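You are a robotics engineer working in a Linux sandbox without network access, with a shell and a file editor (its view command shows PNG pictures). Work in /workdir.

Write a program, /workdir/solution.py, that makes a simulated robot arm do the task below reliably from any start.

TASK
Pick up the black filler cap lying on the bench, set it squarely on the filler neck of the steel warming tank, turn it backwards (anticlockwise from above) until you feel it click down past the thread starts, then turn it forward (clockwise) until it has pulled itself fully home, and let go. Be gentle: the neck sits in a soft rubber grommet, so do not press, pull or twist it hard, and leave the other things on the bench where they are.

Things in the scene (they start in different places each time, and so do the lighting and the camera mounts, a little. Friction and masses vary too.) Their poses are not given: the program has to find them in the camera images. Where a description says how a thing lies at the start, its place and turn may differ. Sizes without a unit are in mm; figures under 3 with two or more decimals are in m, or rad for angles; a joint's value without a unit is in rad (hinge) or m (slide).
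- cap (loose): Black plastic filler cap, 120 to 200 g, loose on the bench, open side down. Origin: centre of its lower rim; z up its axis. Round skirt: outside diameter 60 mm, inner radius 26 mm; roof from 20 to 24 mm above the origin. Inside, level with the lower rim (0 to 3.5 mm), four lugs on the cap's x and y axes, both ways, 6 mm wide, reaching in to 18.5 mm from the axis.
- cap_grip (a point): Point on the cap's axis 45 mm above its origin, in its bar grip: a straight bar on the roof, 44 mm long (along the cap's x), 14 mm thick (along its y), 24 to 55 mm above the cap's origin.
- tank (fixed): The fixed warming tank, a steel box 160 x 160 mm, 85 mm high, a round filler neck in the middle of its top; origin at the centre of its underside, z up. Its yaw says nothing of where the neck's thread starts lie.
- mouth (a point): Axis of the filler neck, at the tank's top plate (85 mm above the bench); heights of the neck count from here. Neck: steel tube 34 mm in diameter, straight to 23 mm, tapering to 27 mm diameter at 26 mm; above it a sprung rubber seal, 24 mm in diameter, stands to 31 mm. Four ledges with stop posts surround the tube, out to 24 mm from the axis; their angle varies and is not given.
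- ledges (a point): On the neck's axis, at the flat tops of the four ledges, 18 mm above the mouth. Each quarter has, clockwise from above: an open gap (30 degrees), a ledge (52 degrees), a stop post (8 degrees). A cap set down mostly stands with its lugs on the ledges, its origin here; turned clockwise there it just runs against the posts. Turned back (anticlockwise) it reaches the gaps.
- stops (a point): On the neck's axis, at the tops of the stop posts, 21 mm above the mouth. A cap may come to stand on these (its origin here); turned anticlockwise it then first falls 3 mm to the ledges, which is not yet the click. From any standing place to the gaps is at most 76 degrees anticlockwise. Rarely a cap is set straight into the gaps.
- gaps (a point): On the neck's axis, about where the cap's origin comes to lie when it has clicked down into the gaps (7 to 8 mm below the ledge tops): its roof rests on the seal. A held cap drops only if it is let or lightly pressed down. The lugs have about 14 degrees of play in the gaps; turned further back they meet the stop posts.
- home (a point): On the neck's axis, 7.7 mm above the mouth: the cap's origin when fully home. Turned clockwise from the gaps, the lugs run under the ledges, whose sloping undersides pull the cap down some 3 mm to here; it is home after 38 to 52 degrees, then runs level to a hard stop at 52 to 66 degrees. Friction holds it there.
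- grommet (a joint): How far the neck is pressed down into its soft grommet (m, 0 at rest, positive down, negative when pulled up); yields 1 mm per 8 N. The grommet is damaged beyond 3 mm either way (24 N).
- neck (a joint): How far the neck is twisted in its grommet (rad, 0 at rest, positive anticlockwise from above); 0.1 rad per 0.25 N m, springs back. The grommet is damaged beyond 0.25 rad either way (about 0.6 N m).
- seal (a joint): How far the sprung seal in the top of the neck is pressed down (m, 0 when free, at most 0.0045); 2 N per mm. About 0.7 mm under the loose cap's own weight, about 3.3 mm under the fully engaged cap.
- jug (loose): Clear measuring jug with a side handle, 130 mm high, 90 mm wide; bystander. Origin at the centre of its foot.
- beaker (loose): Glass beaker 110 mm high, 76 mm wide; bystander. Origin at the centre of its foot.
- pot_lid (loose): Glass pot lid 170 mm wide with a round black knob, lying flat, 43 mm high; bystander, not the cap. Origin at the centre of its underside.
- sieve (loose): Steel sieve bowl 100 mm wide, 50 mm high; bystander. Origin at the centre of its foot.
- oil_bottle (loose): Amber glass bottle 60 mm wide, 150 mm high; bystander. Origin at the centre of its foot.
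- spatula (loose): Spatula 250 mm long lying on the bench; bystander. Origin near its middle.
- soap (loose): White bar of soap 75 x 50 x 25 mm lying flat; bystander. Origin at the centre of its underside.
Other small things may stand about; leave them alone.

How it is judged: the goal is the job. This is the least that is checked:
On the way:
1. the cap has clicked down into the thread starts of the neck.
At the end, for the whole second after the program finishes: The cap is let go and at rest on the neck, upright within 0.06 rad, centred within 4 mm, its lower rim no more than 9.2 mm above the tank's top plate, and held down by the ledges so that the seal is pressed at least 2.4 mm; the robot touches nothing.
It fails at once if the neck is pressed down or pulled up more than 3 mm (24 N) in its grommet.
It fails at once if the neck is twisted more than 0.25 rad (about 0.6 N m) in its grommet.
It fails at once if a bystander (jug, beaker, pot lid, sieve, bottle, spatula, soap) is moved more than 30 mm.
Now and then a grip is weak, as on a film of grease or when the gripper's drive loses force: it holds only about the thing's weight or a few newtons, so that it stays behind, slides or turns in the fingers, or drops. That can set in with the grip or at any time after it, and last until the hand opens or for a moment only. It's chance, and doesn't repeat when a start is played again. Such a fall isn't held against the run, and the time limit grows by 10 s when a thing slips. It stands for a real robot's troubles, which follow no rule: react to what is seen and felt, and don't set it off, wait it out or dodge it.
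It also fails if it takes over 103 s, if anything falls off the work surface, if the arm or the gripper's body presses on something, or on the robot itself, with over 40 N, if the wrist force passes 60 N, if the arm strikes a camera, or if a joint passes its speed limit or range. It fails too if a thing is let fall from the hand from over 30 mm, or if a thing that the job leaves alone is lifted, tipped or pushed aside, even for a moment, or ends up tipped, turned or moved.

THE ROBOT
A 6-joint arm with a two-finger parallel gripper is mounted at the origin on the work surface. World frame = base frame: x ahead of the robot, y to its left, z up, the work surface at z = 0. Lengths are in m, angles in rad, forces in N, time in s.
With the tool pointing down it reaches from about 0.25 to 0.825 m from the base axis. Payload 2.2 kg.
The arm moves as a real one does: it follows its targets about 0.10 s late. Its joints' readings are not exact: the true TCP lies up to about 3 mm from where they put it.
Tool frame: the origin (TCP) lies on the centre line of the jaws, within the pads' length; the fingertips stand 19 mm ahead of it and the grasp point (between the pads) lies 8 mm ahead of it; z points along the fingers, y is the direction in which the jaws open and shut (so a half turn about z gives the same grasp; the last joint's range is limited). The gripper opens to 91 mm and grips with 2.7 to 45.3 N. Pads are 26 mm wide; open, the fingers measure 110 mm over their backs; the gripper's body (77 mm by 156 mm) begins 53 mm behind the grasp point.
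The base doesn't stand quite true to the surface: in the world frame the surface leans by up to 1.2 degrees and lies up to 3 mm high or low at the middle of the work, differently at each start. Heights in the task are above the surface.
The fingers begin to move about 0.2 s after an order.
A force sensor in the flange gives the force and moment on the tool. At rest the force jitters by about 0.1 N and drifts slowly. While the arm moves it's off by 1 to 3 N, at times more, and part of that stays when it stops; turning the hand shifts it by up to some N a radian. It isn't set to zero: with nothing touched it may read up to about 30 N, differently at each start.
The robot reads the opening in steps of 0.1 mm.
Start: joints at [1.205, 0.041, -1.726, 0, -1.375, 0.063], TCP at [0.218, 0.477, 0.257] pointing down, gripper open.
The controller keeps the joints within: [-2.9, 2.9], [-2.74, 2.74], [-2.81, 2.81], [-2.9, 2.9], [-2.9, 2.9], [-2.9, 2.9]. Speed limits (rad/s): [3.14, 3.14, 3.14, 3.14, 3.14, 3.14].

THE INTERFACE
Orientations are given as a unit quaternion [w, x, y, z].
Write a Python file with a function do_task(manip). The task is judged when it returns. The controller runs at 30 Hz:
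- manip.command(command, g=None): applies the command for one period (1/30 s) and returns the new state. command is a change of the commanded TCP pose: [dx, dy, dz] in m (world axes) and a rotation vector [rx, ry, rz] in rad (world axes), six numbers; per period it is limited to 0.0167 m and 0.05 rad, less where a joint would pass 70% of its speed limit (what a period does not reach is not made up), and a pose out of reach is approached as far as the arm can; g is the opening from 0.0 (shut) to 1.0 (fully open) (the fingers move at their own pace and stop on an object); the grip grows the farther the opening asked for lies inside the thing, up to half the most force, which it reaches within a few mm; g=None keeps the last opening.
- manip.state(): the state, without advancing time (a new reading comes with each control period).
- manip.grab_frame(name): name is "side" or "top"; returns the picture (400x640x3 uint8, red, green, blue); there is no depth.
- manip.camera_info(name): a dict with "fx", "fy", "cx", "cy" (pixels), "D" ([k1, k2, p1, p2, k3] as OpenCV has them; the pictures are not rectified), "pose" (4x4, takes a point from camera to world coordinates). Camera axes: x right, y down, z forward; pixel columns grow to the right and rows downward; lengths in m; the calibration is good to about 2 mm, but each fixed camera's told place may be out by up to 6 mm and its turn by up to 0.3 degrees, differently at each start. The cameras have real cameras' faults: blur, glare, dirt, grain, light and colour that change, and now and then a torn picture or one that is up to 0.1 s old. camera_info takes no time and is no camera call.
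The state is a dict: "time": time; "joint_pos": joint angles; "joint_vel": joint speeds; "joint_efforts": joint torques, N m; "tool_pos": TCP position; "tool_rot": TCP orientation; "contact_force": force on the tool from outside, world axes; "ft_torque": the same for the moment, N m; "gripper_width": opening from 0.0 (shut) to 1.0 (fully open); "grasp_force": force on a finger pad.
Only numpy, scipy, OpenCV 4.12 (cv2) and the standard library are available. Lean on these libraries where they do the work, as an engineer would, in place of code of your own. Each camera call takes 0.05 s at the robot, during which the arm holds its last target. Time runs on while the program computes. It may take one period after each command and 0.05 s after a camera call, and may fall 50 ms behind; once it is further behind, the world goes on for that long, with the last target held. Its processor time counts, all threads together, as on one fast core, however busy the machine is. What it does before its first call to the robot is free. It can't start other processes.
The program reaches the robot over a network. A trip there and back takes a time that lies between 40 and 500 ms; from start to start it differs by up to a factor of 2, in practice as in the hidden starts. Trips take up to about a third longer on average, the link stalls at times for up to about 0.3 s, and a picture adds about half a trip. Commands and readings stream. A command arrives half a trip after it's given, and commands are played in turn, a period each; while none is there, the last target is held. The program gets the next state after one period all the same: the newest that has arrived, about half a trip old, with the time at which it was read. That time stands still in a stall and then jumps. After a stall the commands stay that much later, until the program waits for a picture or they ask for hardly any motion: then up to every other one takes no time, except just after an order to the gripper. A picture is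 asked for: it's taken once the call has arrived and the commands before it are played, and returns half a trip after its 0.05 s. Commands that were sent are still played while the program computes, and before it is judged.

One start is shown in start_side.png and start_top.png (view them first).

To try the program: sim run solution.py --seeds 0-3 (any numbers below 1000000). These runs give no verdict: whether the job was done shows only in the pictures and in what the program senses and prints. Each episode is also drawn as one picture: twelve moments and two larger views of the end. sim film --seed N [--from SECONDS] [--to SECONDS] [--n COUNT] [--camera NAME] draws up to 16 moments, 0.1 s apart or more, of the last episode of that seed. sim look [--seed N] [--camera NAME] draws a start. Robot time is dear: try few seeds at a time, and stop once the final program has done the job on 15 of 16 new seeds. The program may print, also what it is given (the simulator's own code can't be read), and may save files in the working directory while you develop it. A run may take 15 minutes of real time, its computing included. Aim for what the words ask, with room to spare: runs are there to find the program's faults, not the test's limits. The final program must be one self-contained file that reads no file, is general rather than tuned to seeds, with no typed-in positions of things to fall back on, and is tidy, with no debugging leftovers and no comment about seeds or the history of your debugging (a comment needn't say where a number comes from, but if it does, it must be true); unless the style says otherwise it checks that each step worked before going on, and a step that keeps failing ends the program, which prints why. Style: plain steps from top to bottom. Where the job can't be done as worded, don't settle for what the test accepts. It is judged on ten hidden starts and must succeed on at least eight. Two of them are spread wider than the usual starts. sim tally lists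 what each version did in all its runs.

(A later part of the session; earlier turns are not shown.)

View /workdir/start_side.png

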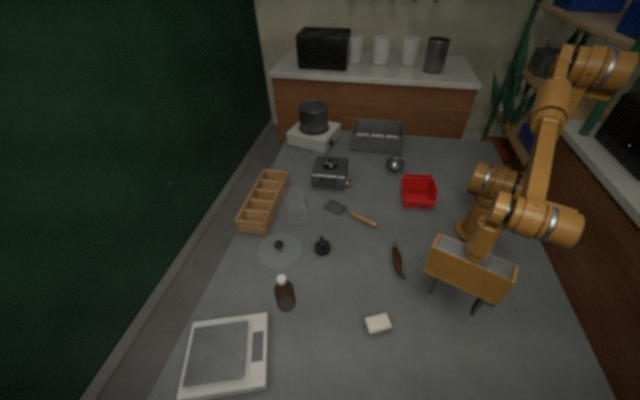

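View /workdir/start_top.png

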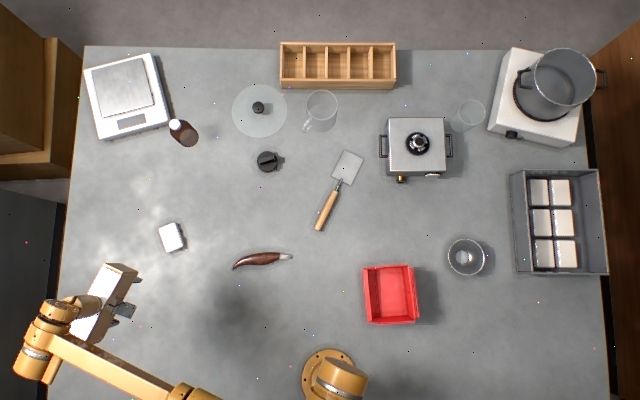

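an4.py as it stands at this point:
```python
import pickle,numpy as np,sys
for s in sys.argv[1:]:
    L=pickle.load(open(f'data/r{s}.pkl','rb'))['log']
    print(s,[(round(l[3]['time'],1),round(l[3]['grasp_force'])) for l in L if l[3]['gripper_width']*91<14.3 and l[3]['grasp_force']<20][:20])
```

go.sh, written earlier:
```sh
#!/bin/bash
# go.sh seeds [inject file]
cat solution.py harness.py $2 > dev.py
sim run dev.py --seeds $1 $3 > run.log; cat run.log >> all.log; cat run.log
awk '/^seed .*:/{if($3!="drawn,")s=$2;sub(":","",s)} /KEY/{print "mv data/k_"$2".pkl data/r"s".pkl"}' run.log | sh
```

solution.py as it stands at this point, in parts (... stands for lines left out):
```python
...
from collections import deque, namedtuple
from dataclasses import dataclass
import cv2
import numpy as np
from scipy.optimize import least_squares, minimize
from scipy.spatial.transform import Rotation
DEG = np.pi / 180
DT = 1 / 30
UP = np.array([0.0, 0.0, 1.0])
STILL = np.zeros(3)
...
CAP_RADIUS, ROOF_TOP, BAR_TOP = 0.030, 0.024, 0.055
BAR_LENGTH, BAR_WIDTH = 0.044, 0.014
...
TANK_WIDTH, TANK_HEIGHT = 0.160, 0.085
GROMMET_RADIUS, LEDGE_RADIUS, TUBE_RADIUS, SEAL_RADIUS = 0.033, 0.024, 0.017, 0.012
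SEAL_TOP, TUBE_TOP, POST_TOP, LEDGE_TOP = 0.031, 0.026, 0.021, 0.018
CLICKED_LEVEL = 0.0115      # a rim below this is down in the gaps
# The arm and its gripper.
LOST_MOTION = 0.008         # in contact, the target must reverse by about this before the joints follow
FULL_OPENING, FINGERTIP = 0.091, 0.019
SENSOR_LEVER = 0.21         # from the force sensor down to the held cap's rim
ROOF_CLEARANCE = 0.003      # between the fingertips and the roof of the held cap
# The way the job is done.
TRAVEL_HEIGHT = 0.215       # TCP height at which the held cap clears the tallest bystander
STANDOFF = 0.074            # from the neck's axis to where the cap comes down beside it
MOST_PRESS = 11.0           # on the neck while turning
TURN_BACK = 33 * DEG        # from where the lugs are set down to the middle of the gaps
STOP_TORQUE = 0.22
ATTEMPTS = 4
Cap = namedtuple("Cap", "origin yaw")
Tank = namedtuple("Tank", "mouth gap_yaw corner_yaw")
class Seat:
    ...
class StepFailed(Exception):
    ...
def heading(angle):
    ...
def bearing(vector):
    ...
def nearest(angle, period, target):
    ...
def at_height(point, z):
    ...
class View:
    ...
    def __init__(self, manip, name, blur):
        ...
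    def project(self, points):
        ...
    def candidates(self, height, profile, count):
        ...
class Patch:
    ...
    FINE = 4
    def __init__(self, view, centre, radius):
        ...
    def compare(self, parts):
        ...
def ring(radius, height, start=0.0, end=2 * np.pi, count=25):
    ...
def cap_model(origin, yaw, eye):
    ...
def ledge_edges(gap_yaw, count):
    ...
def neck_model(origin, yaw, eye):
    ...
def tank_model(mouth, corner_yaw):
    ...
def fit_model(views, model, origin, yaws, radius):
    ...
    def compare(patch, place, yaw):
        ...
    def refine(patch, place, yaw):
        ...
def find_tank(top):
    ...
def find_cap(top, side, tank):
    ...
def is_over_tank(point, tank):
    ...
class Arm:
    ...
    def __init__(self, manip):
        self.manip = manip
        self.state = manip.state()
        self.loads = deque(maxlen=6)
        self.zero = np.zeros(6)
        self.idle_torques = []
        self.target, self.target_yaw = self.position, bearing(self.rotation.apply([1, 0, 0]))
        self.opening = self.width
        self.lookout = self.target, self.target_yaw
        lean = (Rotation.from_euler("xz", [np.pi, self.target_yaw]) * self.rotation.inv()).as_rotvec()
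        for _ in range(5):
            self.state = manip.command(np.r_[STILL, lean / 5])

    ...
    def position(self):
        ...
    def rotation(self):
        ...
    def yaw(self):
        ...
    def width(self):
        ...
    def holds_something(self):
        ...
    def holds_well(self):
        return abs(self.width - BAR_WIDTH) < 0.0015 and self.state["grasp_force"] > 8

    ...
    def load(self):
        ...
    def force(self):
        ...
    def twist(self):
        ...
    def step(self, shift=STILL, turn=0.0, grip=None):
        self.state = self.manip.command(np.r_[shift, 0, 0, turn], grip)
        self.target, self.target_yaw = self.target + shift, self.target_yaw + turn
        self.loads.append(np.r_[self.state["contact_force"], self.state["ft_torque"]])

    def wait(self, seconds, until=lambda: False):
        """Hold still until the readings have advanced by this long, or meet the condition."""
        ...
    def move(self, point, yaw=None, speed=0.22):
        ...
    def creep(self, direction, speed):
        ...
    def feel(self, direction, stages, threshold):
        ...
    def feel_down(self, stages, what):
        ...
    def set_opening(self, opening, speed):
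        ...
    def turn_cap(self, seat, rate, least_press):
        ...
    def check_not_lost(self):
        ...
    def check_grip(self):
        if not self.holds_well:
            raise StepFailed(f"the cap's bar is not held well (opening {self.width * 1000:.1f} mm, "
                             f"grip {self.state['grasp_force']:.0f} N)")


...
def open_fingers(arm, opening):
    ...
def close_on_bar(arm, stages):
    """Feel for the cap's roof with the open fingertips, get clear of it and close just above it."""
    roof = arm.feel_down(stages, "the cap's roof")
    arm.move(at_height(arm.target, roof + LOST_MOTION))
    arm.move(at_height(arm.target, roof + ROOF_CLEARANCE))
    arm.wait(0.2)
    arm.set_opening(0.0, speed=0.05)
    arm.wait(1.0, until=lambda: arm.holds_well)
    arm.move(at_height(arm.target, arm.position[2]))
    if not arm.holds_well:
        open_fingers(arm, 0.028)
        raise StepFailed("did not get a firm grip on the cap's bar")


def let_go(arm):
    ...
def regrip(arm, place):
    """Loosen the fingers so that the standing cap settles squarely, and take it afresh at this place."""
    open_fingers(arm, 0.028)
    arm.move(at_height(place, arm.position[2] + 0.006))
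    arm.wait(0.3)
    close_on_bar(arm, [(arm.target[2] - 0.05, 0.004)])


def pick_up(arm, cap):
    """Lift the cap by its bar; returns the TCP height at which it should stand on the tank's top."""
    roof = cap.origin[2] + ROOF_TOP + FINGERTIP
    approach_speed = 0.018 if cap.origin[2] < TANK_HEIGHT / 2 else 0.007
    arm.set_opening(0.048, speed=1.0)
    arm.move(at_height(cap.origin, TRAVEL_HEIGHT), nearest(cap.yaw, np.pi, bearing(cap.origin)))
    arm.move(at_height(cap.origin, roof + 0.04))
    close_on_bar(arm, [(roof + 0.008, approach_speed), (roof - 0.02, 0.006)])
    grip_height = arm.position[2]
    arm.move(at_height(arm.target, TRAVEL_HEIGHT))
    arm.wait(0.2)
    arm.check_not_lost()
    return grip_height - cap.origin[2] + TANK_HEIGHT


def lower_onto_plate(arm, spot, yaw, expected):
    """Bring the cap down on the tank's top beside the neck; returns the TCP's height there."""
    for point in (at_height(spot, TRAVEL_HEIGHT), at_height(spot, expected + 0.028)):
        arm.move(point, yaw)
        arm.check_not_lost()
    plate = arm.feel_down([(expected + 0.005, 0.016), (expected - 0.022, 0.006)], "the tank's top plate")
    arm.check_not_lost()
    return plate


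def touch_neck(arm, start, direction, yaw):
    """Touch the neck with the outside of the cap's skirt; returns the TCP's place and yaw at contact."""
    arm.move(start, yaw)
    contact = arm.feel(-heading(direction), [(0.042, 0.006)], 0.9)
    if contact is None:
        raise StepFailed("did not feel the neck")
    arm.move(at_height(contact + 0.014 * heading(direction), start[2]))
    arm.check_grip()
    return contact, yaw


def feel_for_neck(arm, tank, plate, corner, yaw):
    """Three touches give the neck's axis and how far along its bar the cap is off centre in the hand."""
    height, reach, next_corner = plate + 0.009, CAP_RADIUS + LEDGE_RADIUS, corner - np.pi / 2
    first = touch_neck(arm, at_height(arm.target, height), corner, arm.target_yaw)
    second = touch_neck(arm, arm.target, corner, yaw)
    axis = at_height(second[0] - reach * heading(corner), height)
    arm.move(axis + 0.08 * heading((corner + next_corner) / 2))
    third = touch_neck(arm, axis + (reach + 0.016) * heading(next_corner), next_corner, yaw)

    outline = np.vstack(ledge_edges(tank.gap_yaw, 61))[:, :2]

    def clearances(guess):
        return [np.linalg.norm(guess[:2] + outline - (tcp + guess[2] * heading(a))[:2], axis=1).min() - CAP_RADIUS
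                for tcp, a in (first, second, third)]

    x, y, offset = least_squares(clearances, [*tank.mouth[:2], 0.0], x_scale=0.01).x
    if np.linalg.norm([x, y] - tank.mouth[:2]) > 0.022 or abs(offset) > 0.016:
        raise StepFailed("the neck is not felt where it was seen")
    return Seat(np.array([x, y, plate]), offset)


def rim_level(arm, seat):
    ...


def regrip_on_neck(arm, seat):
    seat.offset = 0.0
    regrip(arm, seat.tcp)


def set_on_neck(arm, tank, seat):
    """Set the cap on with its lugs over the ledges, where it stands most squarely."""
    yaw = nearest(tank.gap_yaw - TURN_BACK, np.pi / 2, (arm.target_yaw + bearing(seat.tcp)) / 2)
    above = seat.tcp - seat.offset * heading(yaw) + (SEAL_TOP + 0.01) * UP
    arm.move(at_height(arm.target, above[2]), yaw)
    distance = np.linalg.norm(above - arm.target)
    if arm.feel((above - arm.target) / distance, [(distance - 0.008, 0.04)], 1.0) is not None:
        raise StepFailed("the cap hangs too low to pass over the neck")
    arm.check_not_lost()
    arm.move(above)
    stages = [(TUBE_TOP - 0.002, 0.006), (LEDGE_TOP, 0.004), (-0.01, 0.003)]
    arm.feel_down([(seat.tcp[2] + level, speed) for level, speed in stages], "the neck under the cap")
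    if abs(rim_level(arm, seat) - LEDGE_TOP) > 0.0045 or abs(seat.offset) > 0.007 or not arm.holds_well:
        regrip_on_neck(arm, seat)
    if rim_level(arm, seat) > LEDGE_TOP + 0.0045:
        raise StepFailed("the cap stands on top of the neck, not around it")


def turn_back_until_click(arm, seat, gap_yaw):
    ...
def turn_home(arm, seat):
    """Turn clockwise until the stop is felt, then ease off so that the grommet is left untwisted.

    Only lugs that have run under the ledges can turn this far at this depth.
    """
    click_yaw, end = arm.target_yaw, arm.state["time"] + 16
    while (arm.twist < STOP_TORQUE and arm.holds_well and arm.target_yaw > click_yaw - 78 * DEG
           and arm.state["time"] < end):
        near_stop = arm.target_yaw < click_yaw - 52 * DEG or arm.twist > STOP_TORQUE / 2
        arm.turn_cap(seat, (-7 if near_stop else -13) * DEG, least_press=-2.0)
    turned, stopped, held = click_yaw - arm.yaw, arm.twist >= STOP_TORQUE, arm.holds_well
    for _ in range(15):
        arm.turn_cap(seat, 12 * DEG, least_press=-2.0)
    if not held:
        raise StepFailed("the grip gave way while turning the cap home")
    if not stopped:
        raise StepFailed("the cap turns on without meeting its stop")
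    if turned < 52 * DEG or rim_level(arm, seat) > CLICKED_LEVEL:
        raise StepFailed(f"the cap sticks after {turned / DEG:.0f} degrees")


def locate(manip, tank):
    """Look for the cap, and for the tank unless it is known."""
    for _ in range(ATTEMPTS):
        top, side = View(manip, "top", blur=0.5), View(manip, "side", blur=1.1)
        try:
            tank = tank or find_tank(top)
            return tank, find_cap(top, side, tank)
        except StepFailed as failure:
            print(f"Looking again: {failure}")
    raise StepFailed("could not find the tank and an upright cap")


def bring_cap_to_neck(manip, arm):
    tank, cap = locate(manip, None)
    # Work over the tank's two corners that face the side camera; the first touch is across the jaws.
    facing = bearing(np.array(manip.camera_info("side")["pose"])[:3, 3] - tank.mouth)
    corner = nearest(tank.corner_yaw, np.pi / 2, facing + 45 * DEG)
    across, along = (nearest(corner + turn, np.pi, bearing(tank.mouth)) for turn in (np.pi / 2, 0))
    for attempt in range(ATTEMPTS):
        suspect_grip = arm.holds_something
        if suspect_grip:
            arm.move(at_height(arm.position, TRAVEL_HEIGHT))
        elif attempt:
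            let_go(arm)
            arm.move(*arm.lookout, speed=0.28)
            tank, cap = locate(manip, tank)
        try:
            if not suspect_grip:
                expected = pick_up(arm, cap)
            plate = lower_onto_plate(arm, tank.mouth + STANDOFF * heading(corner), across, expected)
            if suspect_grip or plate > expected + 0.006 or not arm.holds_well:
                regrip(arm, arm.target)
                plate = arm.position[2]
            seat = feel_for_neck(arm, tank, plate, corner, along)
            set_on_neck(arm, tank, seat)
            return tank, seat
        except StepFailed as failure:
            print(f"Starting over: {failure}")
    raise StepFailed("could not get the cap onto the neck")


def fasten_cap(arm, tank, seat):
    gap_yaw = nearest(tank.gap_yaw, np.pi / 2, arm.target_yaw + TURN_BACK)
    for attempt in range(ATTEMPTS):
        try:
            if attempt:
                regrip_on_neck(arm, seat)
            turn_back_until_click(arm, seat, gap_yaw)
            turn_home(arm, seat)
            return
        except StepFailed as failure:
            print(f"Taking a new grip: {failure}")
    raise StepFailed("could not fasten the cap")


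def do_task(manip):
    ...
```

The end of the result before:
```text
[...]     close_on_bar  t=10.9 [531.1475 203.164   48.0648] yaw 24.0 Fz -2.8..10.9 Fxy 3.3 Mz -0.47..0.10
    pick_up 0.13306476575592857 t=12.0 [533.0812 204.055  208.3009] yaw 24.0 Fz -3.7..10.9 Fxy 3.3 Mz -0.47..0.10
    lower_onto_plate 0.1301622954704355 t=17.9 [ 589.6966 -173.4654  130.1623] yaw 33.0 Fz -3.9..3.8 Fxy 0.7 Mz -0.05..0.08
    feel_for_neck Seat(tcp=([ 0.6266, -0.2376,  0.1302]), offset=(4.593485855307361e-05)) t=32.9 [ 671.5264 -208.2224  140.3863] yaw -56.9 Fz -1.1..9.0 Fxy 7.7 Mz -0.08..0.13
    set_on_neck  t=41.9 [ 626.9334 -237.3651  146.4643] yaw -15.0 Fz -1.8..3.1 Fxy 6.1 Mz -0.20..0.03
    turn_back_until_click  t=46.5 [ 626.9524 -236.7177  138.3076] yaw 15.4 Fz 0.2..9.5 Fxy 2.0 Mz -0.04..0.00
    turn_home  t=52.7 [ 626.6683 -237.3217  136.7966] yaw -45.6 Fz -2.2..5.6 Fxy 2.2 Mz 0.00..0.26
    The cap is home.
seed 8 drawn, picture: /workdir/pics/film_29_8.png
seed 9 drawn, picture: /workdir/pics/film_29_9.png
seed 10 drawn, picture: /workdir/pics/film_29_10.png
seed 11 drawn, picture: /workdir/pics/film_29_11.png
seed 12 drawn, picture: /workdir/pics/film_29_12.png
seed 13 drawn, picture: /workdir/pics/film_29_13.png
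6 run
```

```bash
cd /workdir; python3 an4.py 4 5 8 9 10 11 12 13; python3 plot.py data/r4.pkl 4 26; cp pics/plot.png pics/plot4.png; python3 plot.py data/r11.pkl 10 33
```

View /workdir/pics/plot4.png

View /workdir/pics/plot.png

View /workdir/pics/film_23_4.png

```text
4 [(12.5, 15), (12.5, 12), (17.2, 0)]
5 [(51.9, 4)]
8 []
9 [(53.7, 1)]
10 [(51.8, 1)]
11 [(16.0, 14), (16.0, 9), (16.1, 8), (16.1, 8), (16.1, 8), (16.1, 8), (16.2, 8), (16.2, 8), (16.2, 8), (16.3, 8), (16.3, 8), (16.4, 8), (16.4, 8), (16.4, 8), (16.4, 8), (16.5, 8), (16.5, 8), (16.5, 8), (16.6, 8), (16.6, 8)]
12 []
13 []
```

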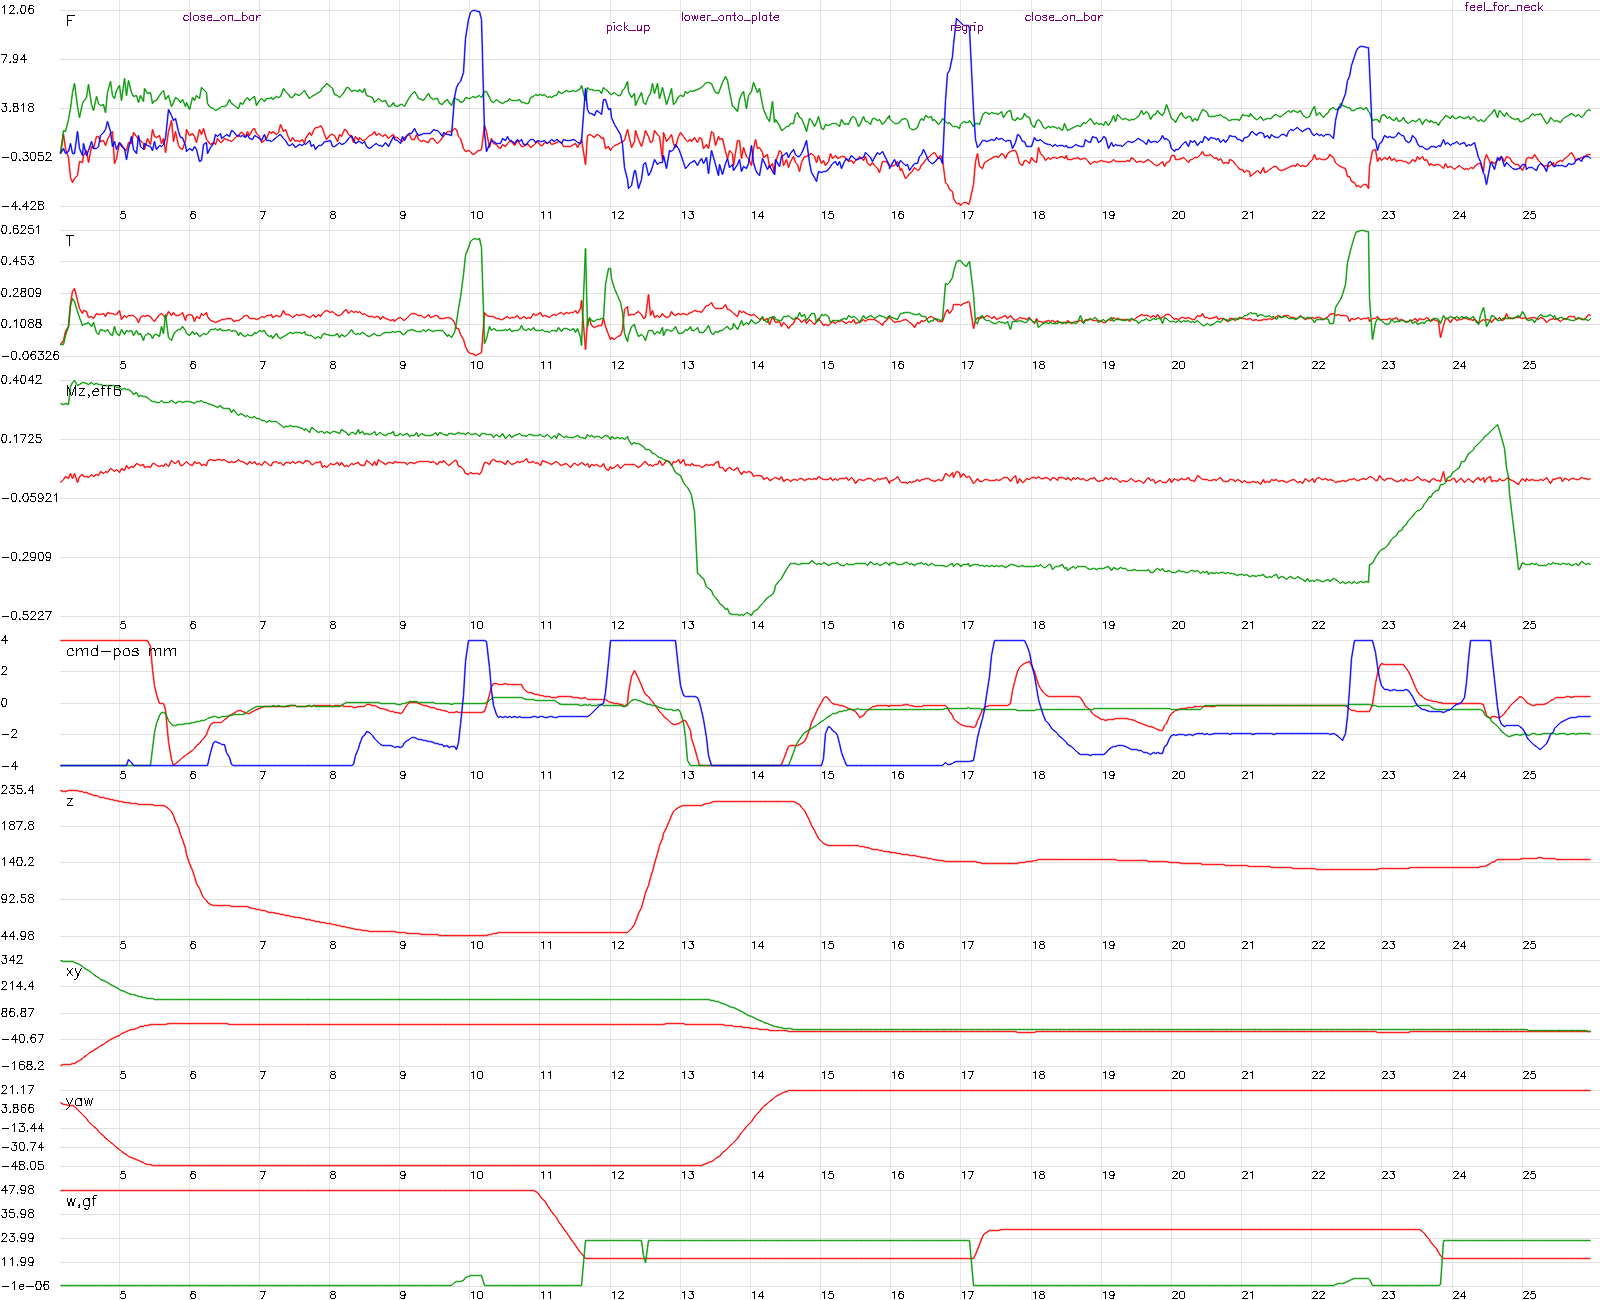

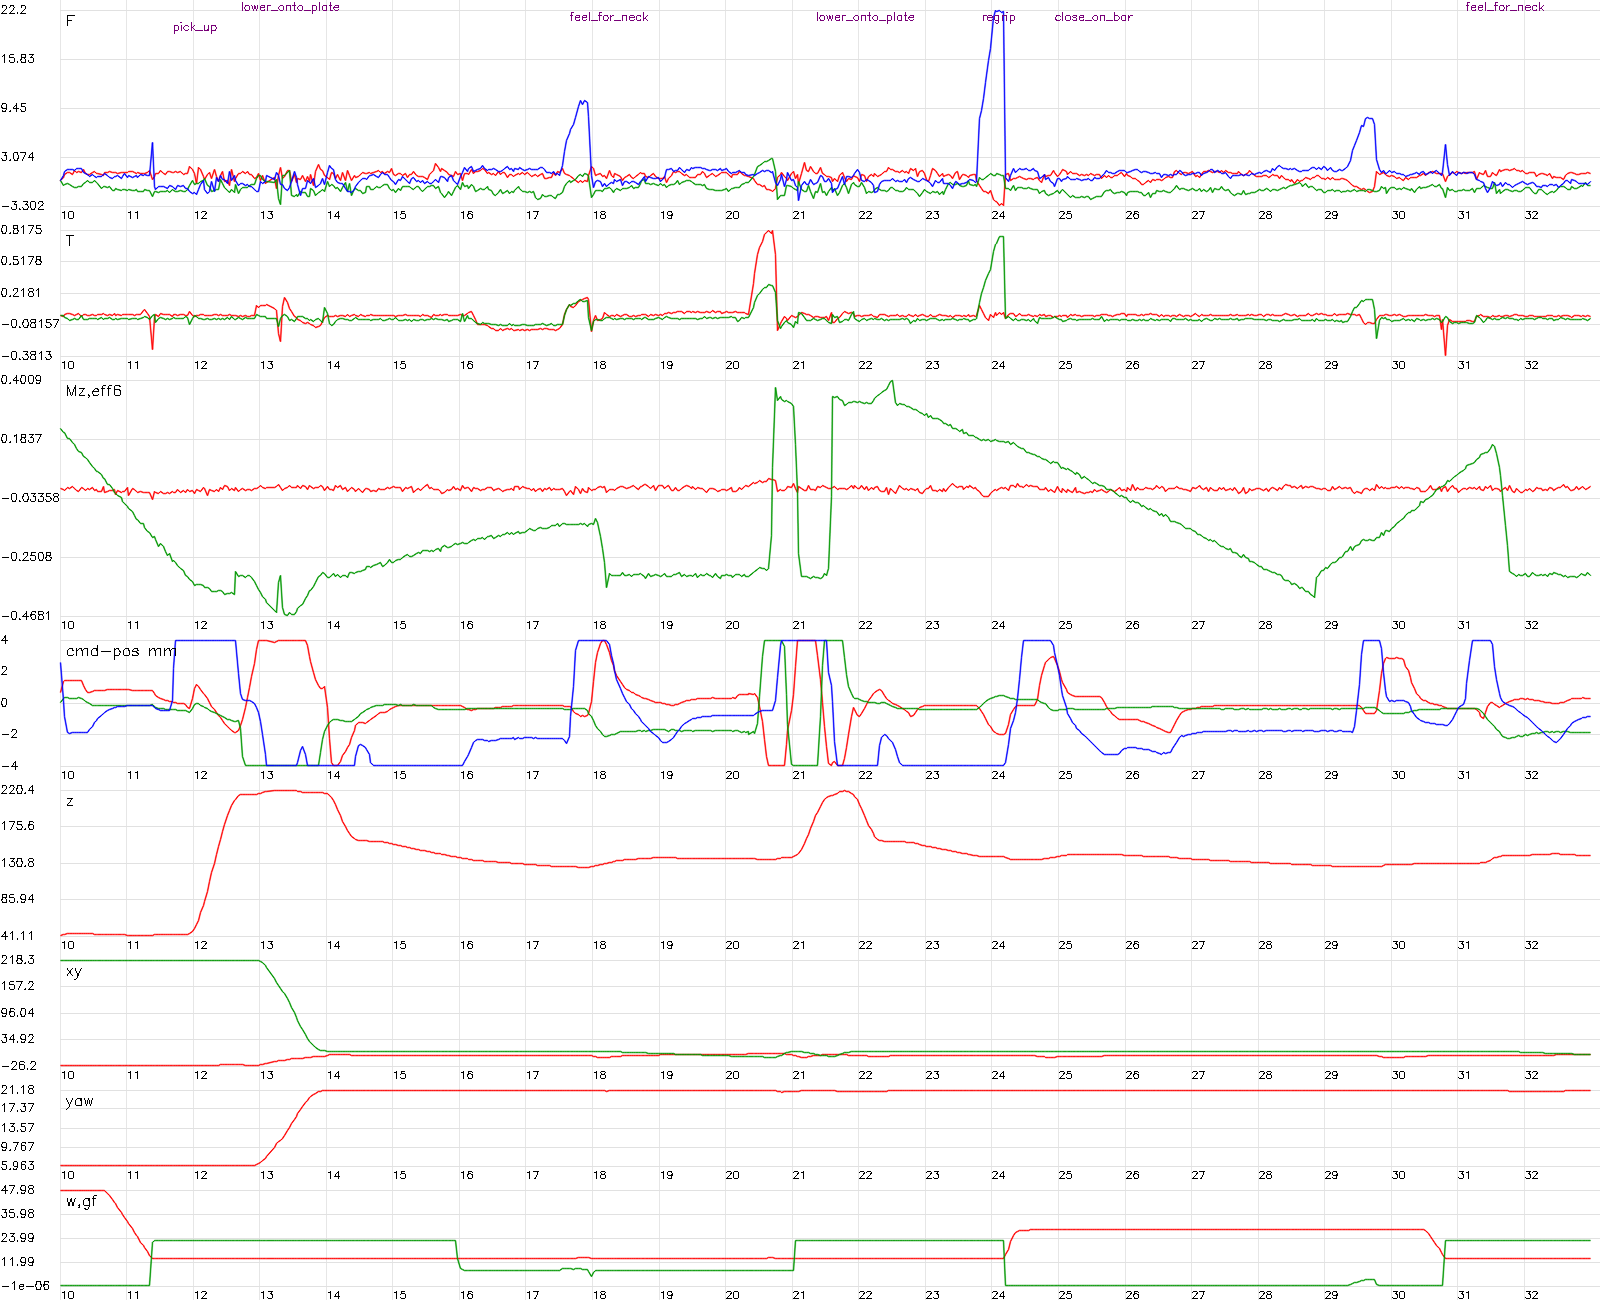

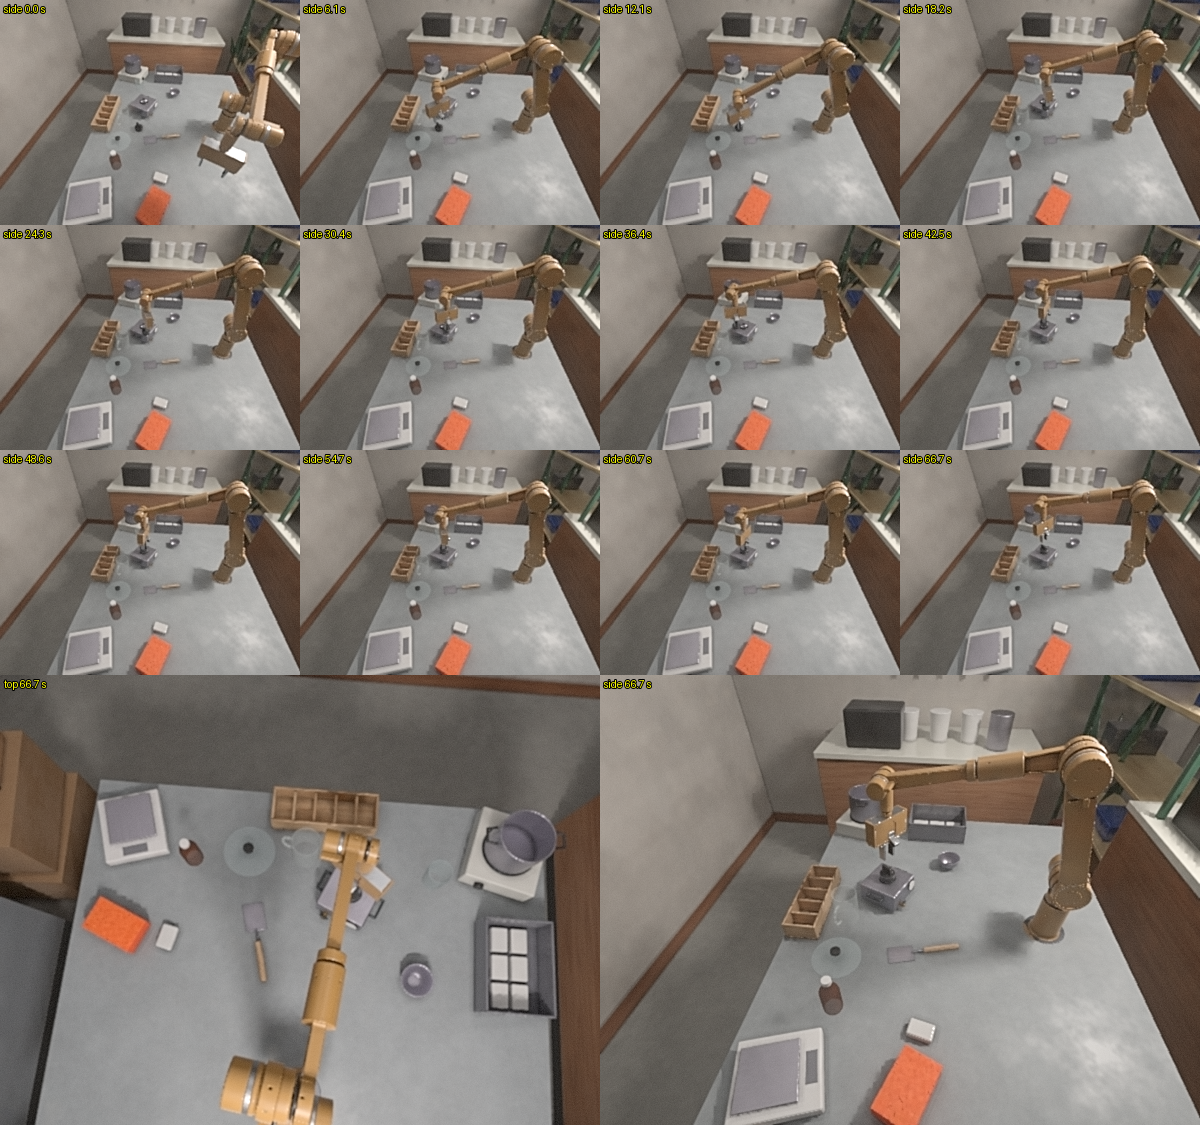

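```bash
cd /workdir; python3 - <<'E'
s=open('solution.py').read()
def rep(a,b):
    global s
    assert s.count(a)==1,(s.count(a),a)
    s=s.replace(a,b)
rep('self.state["grasp_force"] > 8','self.state["grasp_force"] > FIRM_GRIP')
rep("SENSOR_LEVER = 0.21 ","FIRM_GRIP = 15.0            # a sound grip reads over 20 N\nSENSOR_LEVER = 0.21 ")
rep('''        self.opening = self.width
''','''        self.opening = self.width
        self.grip_suspect = True        # set by any lapse of the grip, cleared by taking a new one
''')
rep('''self.state["ft_torque"]])

''','''self.state["ft_torque"]])
        self.grip_suspect |= not self.holds_well

''')
rep('''        if not self.holds_well:
            raise StepFailed(f"the cap's bar is not held well (opening {self.width * 1000:.1f} mm, "
                             f"grip {self.state['grasp_force']:.0f} N)")
''','''        if self.grip_suspect:
            raise StepFailed("the grip on the cap gave way")
''')
rep('''        raise StepFailed("did not get a firm grip on the cap's bar")
''','''        raise StepFailed("did not get a firm grip on the cap's bar")
    arm.grip_suspect = False
''')
rep("- 0.05, 0.004)])","- 0.05, 0.005)])")
a=s.index("    grip_height = arm.position[2]");b=s.index("def touch_neck")
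s=s[:a]+'''    grip_height = arm.position[2]
    lift(arm)
    if not arm.holds_well:
        stand_cap(arm, grip_height)
        regrip(arm, arm.target)
        lift(arm)
    return grip_height - cap.origin[2] + TANK_HEIGHT


def carry_to_plate(arm, spot, yaw, expected):
    """Stand the cap, soundly held, on the tank's top beside the neck; returns the TCP's height there."""
    arm.move(at_height(spot, TRAVEL_HEIGHT), yaw)
    plate = stand_cap(arm, expected)
    if arm.grip_suspect or plate > expected + 0.006:
        regrip(arm, arm.target)
        plate = arm.position[2]
    return plate


'''+s[b:]
rep('''def pick_up(''','''def lift(arm):
    arm.move(at_height(arm.target, TRAVEL_HEIGHT))
    arm.wait(0.2)
    arm.check_not_lost()


def stand_cap(arm, expected):
    """Lower the held cap until it stands, at about the expected TCP height; returns the true one."""
    arm.check_not_lost()
    arm.move(at_height(arm.target, min(arm.target[2], expected + 0.028)))
    height = arm.feel_down([(expected + 0.006, 0.014), (expected - 0.022, 0.006)], "anything under the cap")
    arm.check_not_lost()
    return height


def pick_up(''')
rep("abs(seat.offset) > 0.007 or not arm.holds_well:","abs(seat.offset) > 0.007 or arm.grip_suspect:")
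rep('''    distance = np.linalg.norm(above - arm.target)
    if arm.feel((above - arm.target) / distance, [(distance - 0.008, 0.04)], 1.0) is not None:
''','''    arm.wait(0.2)
    arm.check_grip()
    beside, distance = arm.target, np.linalg.norm(above - arm.target)
    if arm.feel((above - beside) / distance, [(distance - 0.008, 0.04)], 1.0) is not None:
        arm.move(beside)
''')
a=s.index("    for attempt in range(ATTEMPTS):\n        suspect_grip");b=s.index("            seat = feel_for_neck")
s=s[:a]+'''    expected = None
    for attempt in range(ATTEMPTS):
        if attempt and not arm.holds_something:
            let_go(arm)
            arm.move(*arm.lookout, speed=0.28)
            tank, cap = locate(manip, tank)
        try:
            if arm.holds_something:
                withdraw_cap(arm, tank, expected)
            else:
                expected = pick_up(arm, cap)
            plate = carry_to_plate(arm, tank.mouth + STANDOFF * heading(corner), across, expected)
'''+s[b:]
rep('''def locate(''','''def withdraw_cap(arm, tank, expected):
    """Lift the cap after a failed try. It gets a new grip on the tank's top: here, or at its next stop."""
    arm.grip_suspect = True
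    if np.linalg.norm((arm.target - tank.mouth)[:2]) > 0.045:
        stand_cap(arm, expected)
        regrip(arm, arm.target)
    lift(arm)


def locate(''')
rep('''    while (arm.twist < STOP_TORQUE and arm.holds_well and''','''    while (arm.twist < STOP_TORQUE and not arm.grip_suspect and''')
rep("    turned, stopped, held = click_yaw - arm.yaw, arm.twist >= STOP_TORQUE, arm.holds_well\n","    turned, stopped = click_yaw - arm.yaw, arm.twist >= STOP_TORQUE\n")
rep('''    if not held:
        raise StepFailed("the grip gave way while turning the cap home")
    if not stopped:
''','''    if not stopped:
        arm.check_grip()
''')
open('solution.py','w').write(s)
E
sed -i 's/lower_onto_plate/carry_to_plate withdraw_cap/' harness.py
cat > inject.py <<'E'

# faults: open the fingers a little for a while, once, at a given time into a given step
_PLAN={'282237':('pick_up',None,.5),'288367':('carry_to_plate',1.2,.5),'270530':('set_on_neck',.1,1.0),'259775':('turn_home',3,.3),'322033':('feel_for_neck',9,.3),'247563':('carry_to_plate',1.9,.5)}
_I={'n':0,'closed':False}
def _inject(s,grip):
    tag,t,d=_PLAN['%06d'%int(abs(_D['info']['top']['pose'][0][3])*1e6%1e6)]
    if t is None: t=.45
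    if (_tag[0]==tag and s.opening==0) or _I['n']:
        _I['n']+=1
        if _I['n']==int(t*30): print('INJECT',s.state['time']); return .0175/.091
        if _I['n']==int((t+d)*30) and s.opening==0: return 0.
    return grip
E
./go.sh 0-3 inject.py | grep -v -E "close_on_bar|find_tank|KEY"; ./go.sh 6-7 inject.py | grep -v -E "close_on_bar|find_tank|KEY"
```

```text
seed 0: ran (74.04 s, 1.27 s of it while the program computed)
  peaks (forces smoothed over 0.04 s; joint_speed as a share of its limit): {'wrist_N': 24.36, 'joint_speed': 0.5}
  printed:
    find_cap Cap(origin=([0.4194, 0.3325, 0.    ]), yaw=(1.6755160819145565))
    INJECT 9.6583
    pick_up EXC t=17.7 [419.5344 332.8289  33.1415] yaw 96.0 Fz -12.2..11.8 Fxy 4.0 Mz -0.08..0.05
    Starting over: did not feel anything under the cap
    find_cap Cap(origin=([0.3645, 0.302 , 0.    ]), yaw=(1.7802358370342162)) t=20.3 [247.5649 454.4906 250.0884] yaw 69.9 Fz 0.0..0.0 Fxy 0.0 Mz 0.00..0.00
    pick_up 0.13780832905660204 t=30.8 [365.5531 303.2166 190.3284] yaw 102.0 Fz -3.7..23.1 Fxy 5.8 Mz -0.03..0.03
    carry_to_plate 0.13413071918470812 t=37.1 [482.8076 -59.2146 134.1307] yaw 18.0 Fz -3.3..4.0 Fxy 2.0 Mz -0.02..0.02
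    feel_for_neck Seat(tcp=([ 0.5032, -0.1306,  0.1341]), offset=(0.00035709816462195905)) t=51.2 [ 554.1065 -113.568   144.5026] yaw -72.0 Fz -1.3..10.8 Fxy 8.8 Mz -0.04..0.05
    set_on_neck  t=59.6 [ 503.3621 -129.9616  150.2407] yaw -54.0 Fz -1.7..3.8 Fxy 6.7 Mz -0.01..0.02
    turn_back_until_click  t=64.6 [ 503.0506 -130.3411  141.4177] yaw -21.6 Fz -1.0..8.2 Fxy 2.4 Mz -0.04..0.00
    turn_home  t=71.1 [ 503.1297 -130.0632  139.6813] yaw -84.9 Fz 1.3..6.1 Fxy 3.2 Mz 0.00..0.26
    The cap is home.
seed 1: ran (62.73 s, 2.58 s of it while the program computed)
  peaks (forces smoothed over 0.04 s; joint_speed as a share of its limit): {'wrist_N': 21.69, 'joint_speed': 0.33}
  printed:
    find_cap Cap(origin=([0.4294, 0.216 , 0.    ]), yaw=(1.361356816555577))
    pick_up 0.13333057970570245 t=12.3 [431.0257 216.8301 211.0457] yaw 78.0 Fz -5.1..17.1 Fxy 3.3 Mz -0.09..0.01
    INJECT 13.4667
    carry_to_plate EXC t=15.9 [ 542.7537 -175.1146  218.4177] yaw -103.9 Fz -3.1..1.7 Fxy 0.4 Mz -0.06..0.02
    Starting over: the cap has slipped out of the hand
    find_cap Cap(origin=([0.6203, 0.0227, 0.    ]), yaw=(0.0)) t=20.3 [224.6041 460.6374 255.4971] yaw 61.8 Fz 0.0..0.0 Fxy 0.0 Mz 0.00..0.00
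    pick_up EXC t=31.6 [621.6395  23.0015  78.7776] yaw -0.0 Fz -1.9..19.2 Fxy 5.7 Mz -0.12..0.03
    Starting over: did not get a firm grip on the cap's bar
    find_cap Cap(origin=([0.6265, 0.0261, 0.    ]), yaw=(0.10471975511965978)) t=34.6 [236.1502 452.0339 254.9483] yaw 62.3 Fz 0.0..0.0 Fxy 0.0 Mz 0.00..0.00
    pick_up EXC t=46.0 [627.6002  26.6498  79.2261] yaw 6.0 Fz -1.4..21.2 Fxy 7.1 Mz -0.15..0.06
    Starting over: did not get a firm grip on the cap's bar
    find_cap Cap(origin=([0.624 , 0.0367, 0.    ]), yaw=(0.0)) t=49.0 [237.2571 451.8578 255.0484] yaw 62.6 Fz 0.0..0.0 Fxy 0.0 Mz 0.00..0.00
    pick_up EXC t=60.1 [624.7924  37.2153  78.3042] yaw -0.1 Fz -1.4..20.6 Fxy 7.0 Mz -0.16..0.05
    Starting over: did not get a firm grip on the cap's bar
    Giving up: could not get the cap onto the neck
seed 2: ran (99.95 s, 1.21 s of it while the program computed)
  peaks (forces smoothed over 0.04 s; joint_speed as a share of its limit): {'wrist_N': 31.7, 'joint_speed': 0.44}
  printed:
    find_cap Cap(origin=([0.4959, 0.1505, 0.    ]), yaw=(0.10471975511965978))
    pick_up 0.13252950372654457 t=12.2 [497.5788 151.4886 213.3276] yaw 6.0 Fz -10.8..12.1 Fxy 4.2 Mz -0.04..0.13
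    carry_to_plate 0.1290540204861796 t=18.1 [395.3997 -99.305  129.054 ] yaw 21.0 Fz -3.3..4.9 Fxy 1.0 Mz -0.01..0.02
    feel_for_neck Seat(tcp=([ 0.4172, -0.1703,  0.1291]), offset=(-0.0049634474905109445)) t=34.2 [ 469.0257 -156.8758  139.385 ] yaw -69.0 Fz -1.3..19.7 Fxy 8.0 Mz -0.08..0.06
    INJECT 34.2583
    set_on_neck EXC t=35.4 [ 481.22   -152.3521  163.0964] yaw -27.5 Fz -1.6..2.0 Fxy 8.1 Mz -0.11..0.03
    Starting over: the grip on the cap gave way
    withdraw_cap EXC t=36.8 [ 482.719  -151.3247  156.0087] yaw -21.0 Fz -0.0..7.0 Fxy 1.9 Mz -0.04..0.02
    Starting over: the cap has slipped out of the hand
    find_cap Cap(origin=([ 0.491, -0.128,  0.085]), yaw=(2.303834612632515)) t=40.5 [236.1064 422.6232 253.2629] yaw 58.7 Fz 0.0..0.0 Fxy 0.0 Mz 0.00..0.00
    pick_up 0.12910166762256034 t=56.7 [ 492.702  -127.9026  211.6349] yaw -48.0 Fz -4.2..11.7 Fxy 4.3 Mz -0.08..0.03
    carry_to_plate 0.12978610524610582 t=61.9 [395.4033 -99.2725 129.7861] yaw 21.0 Fz -3.1..4.0 Fxy 1.2 Mz -0.05..0.01
    feel_for_neck Seat(tcp=([ 0.4172, -0.1703,  0.1298]), offset=(0.002529320128763253)) t=76.2 [ 466.338  -149.6274  140.0865] yaw -69.0 Fz -1.8..12.3 Fxy 7.3 Mz -0.04..0.06
    set_on_neck  t=85.5 [ 415.235  -169.041   145.6872] yaw -21.0 Fz -2.0..3.1 Fxy 6.1 Mz -0.04..0.02
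    turn_back_until_click  t=90.4 [ 414.9539 -170.5605  137.1306] yaw 12.6 Fz -0.1..10.8 Fxy 1.4 Mz -0.06..0.00
    turn_home  t=97.0 [ 415.4947 -168.031   135.455 ] yaw -50.8 Fz -0.4..6.7 Fxy 4.9 Mz 0.00..0.26
    The cap is home.
seed 3: ran (74.73 s, 0.67 s of it while the program computed)
  peaks (forces smoothed over 0.04 s; joint_speed as a share of its limit): {'wrist_N': 13.03, 'joint_speed': 0.44}
  printed:
    find_cap Cap(origin=([0.5124, 0.1369, 0.    ]), yaw=(0.9424777960769379))
    pick_up 0.12916662204338078 t=12.6 [514.251  137.8524 208.1297] yaw 54.0 Fz -4.0..11.4 Fxy 2.6 Mz -0.07..0.02
    carry_to_plate 0.1268291060064334 t=18.7 [ 497.378  -231.9108  126.8291] yaw 51.0 Fz -3.9..3.7 Fxy 0.6 Mz -0.02..0.02
    feel_for_neck Seat(tcp=([ 0.5566, -0.2742,  0.1268]), offset=(0.004880796851840995)) t=30.9 [ 586.2647 -230.5162  136.8506] yaw -39.0 Fz -1.7..10.2 Fxy 5.0 Mz -0.02..0.04
    set_on_neck  t=38.9 [ 555.6366 -269.362   145.0589] yaw -75.0 Fz -1.0..3.2 Fxy 3.8 Mz -0.02..0.02
    turn_back_until_click  t=44.7 [ 553.1942 -270.8454  135.7565] yaw -39.0 Fz -0.5..12.9 Fxy 7.2 Mz -0.12..0.00
    INJECT 47.7
    turn_home EXC t=48.6 [ 554.2423 -268.5647  132.8601] yaw -79.5 Fz -2.3..12.6 Fxy 1.8 Mz -0.01..0.05
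    Taking a new grip: the grip on the cap gave way
    regrip EXC t=55.1 [ 557.2171 -274.2047  136.0054] yaw -76.3 Fz -3.9..5.4 Fxy 3.4 Mz -0.04..0.02
    Taking a new grip: did not get a firm grip on the cap's bar
    regrip  t=61.2 [ 556.4243 -273.7932  134.7755] yaw -76.3 Fz -0.7..7.5 Fxy 3.5 Mz -0.01..0.04
    turn_back_until_click  t=65.6 [ 557.7397 -274.3175  129.9964] yaw -45.5 Fz -2.7..7.2 Fxy 6.9 Mz -0.08..0.00
    turn_home  t=71.8 [ 557.2706 -274.1916  129.8619] yaw -102.4 Fz 6.1..9.0 Fxy 6.0 Mz -0.03..0.25
    The cap is home.
seed 0 drawn, picture: /workdir/pics/film_33_0.png
seed 1 drawn, picture: /workdir/pics/film_33_1.png
seed 2 drawn, picture: /workdir/pics/film_33_2.png
seed 3 drawn, picture: /workdir/pics/film_33_3.png
4 run
seed 6: ran (83.06 s, 0.81 s of it while the program computed)
  peaks (forces smoothed over 0.04 s; joint_speed as a share of its limit): {'wrist_N': 26.95, 'joint_speed': 0.45}
  printed:
    find_cap Cap(origin=([0.4697, 0.21  , 0.    ]), yaw=(0.20943951023931956))
    pick_up 0.13631327379074742 t=12.4 [471.1104 210.9968 198.7382] yaw 12.0 Fz -3.0..17.2 Fxy 5.3 Mz -0.20..0.16
    carry_to_plate 0.13697539239231782 t=18.1 [ 389.7399 -112.1821  136.9754] yaw 39.0 Fz -3.4..4.0 Fxy 1.4 Mz -0.02..0.10
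    INJECT 27.0917
    feel_for_neck EXC t=30.4 [ 484.1346 -126.9309  148.1514] yaw -50.9 Fz -1.4..19.0 Fxy 11.5 Mz -0.11..0.06
    Starting over: the grip on the cap gave way
    regrip  t=39.0 [ 495.9446 -117.3049  135.2624] yaw -51.0 Fz -7.5..19.2 Fxy 5.2 Mz -0.03..0.05
    withdraw_cap  t=39.7 [ 497.4851 -117.5696  204.9273] yaw -51.0 Fz -7.5..19.2 Fxy 7.8 Mz -0.03..0.15
    carry_to_plate 0.1373012417324414 t=45.8 [ 389.7649 -112.0412  137.3012] yaw 39.0 Fz -2.7..4.7 Fxy 1.1 Mz -0.03..0.11
    feel_for_neck Seat(tcp=([ 0.4386, -0.1661,  0.1373]), offset=(0.0008500000325801924)) t=58.8 [ 479.6978 -131.7441  147.5603] yaw -51.0 Fz -1.9..14.8 Fxy 8.5 Mz -0.13..0.07
    set_on_neck  t=67.8 [ 438.6033 -165.0405  153.2323] yaw -72.0 Fz -2.7..3.5 Fxy 7.5 Mz -0.03..0.11
    turn_back_until_click  t=73.3 [ 438.0828 -165.448   144.6862] yaw -34.4 Fz 0.2..11.2 Fxy 3.0 Mz -0.06..0.00
    turn_home  t=80.0 [ 438.3418 -164.492   142.081 ] yaw -98.8 Fz 3.5..8.7 Fxy 5.7 Mz 0.00..0.26
    The cap is home.
seed 7: stopped at 21.74 s: the force at the wrist passed 60 N (21.74 s, 0.69 s of it while the program computed)
  peaks (forces smoothed over 0.04 s; joint_speed as a share of its limit): {'wrist_N': 60.55, 'joint_speed': 0.57}
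  printed:
    find_cap Cap(origin=([0.555 , 0.1914, 0.    ]), yaw=(2.0943951023931953))
    pick_up 0.13646352041043988 t=13.4 [555.5272 192.1336 159.7062] yaw -60.0 Fz -3.0..13.3 Fxy 2.5 Mz -0.12..0.07
    INJECT 15.3
    carry_to_plate EXC t=21.0 [490.9932 -66.3469 128.3876] yaw 30.0 Fz -2.7..3.8 Fxy 0.8 Mz -0.02..0.06
    Starting over: the cap has slipped out of the hand
seed 6 drawn, picture: /workdir/pics/film_35_6.png
seed 7 drawn, picture: /workdir/pics/film_35_7.png
2 run
```

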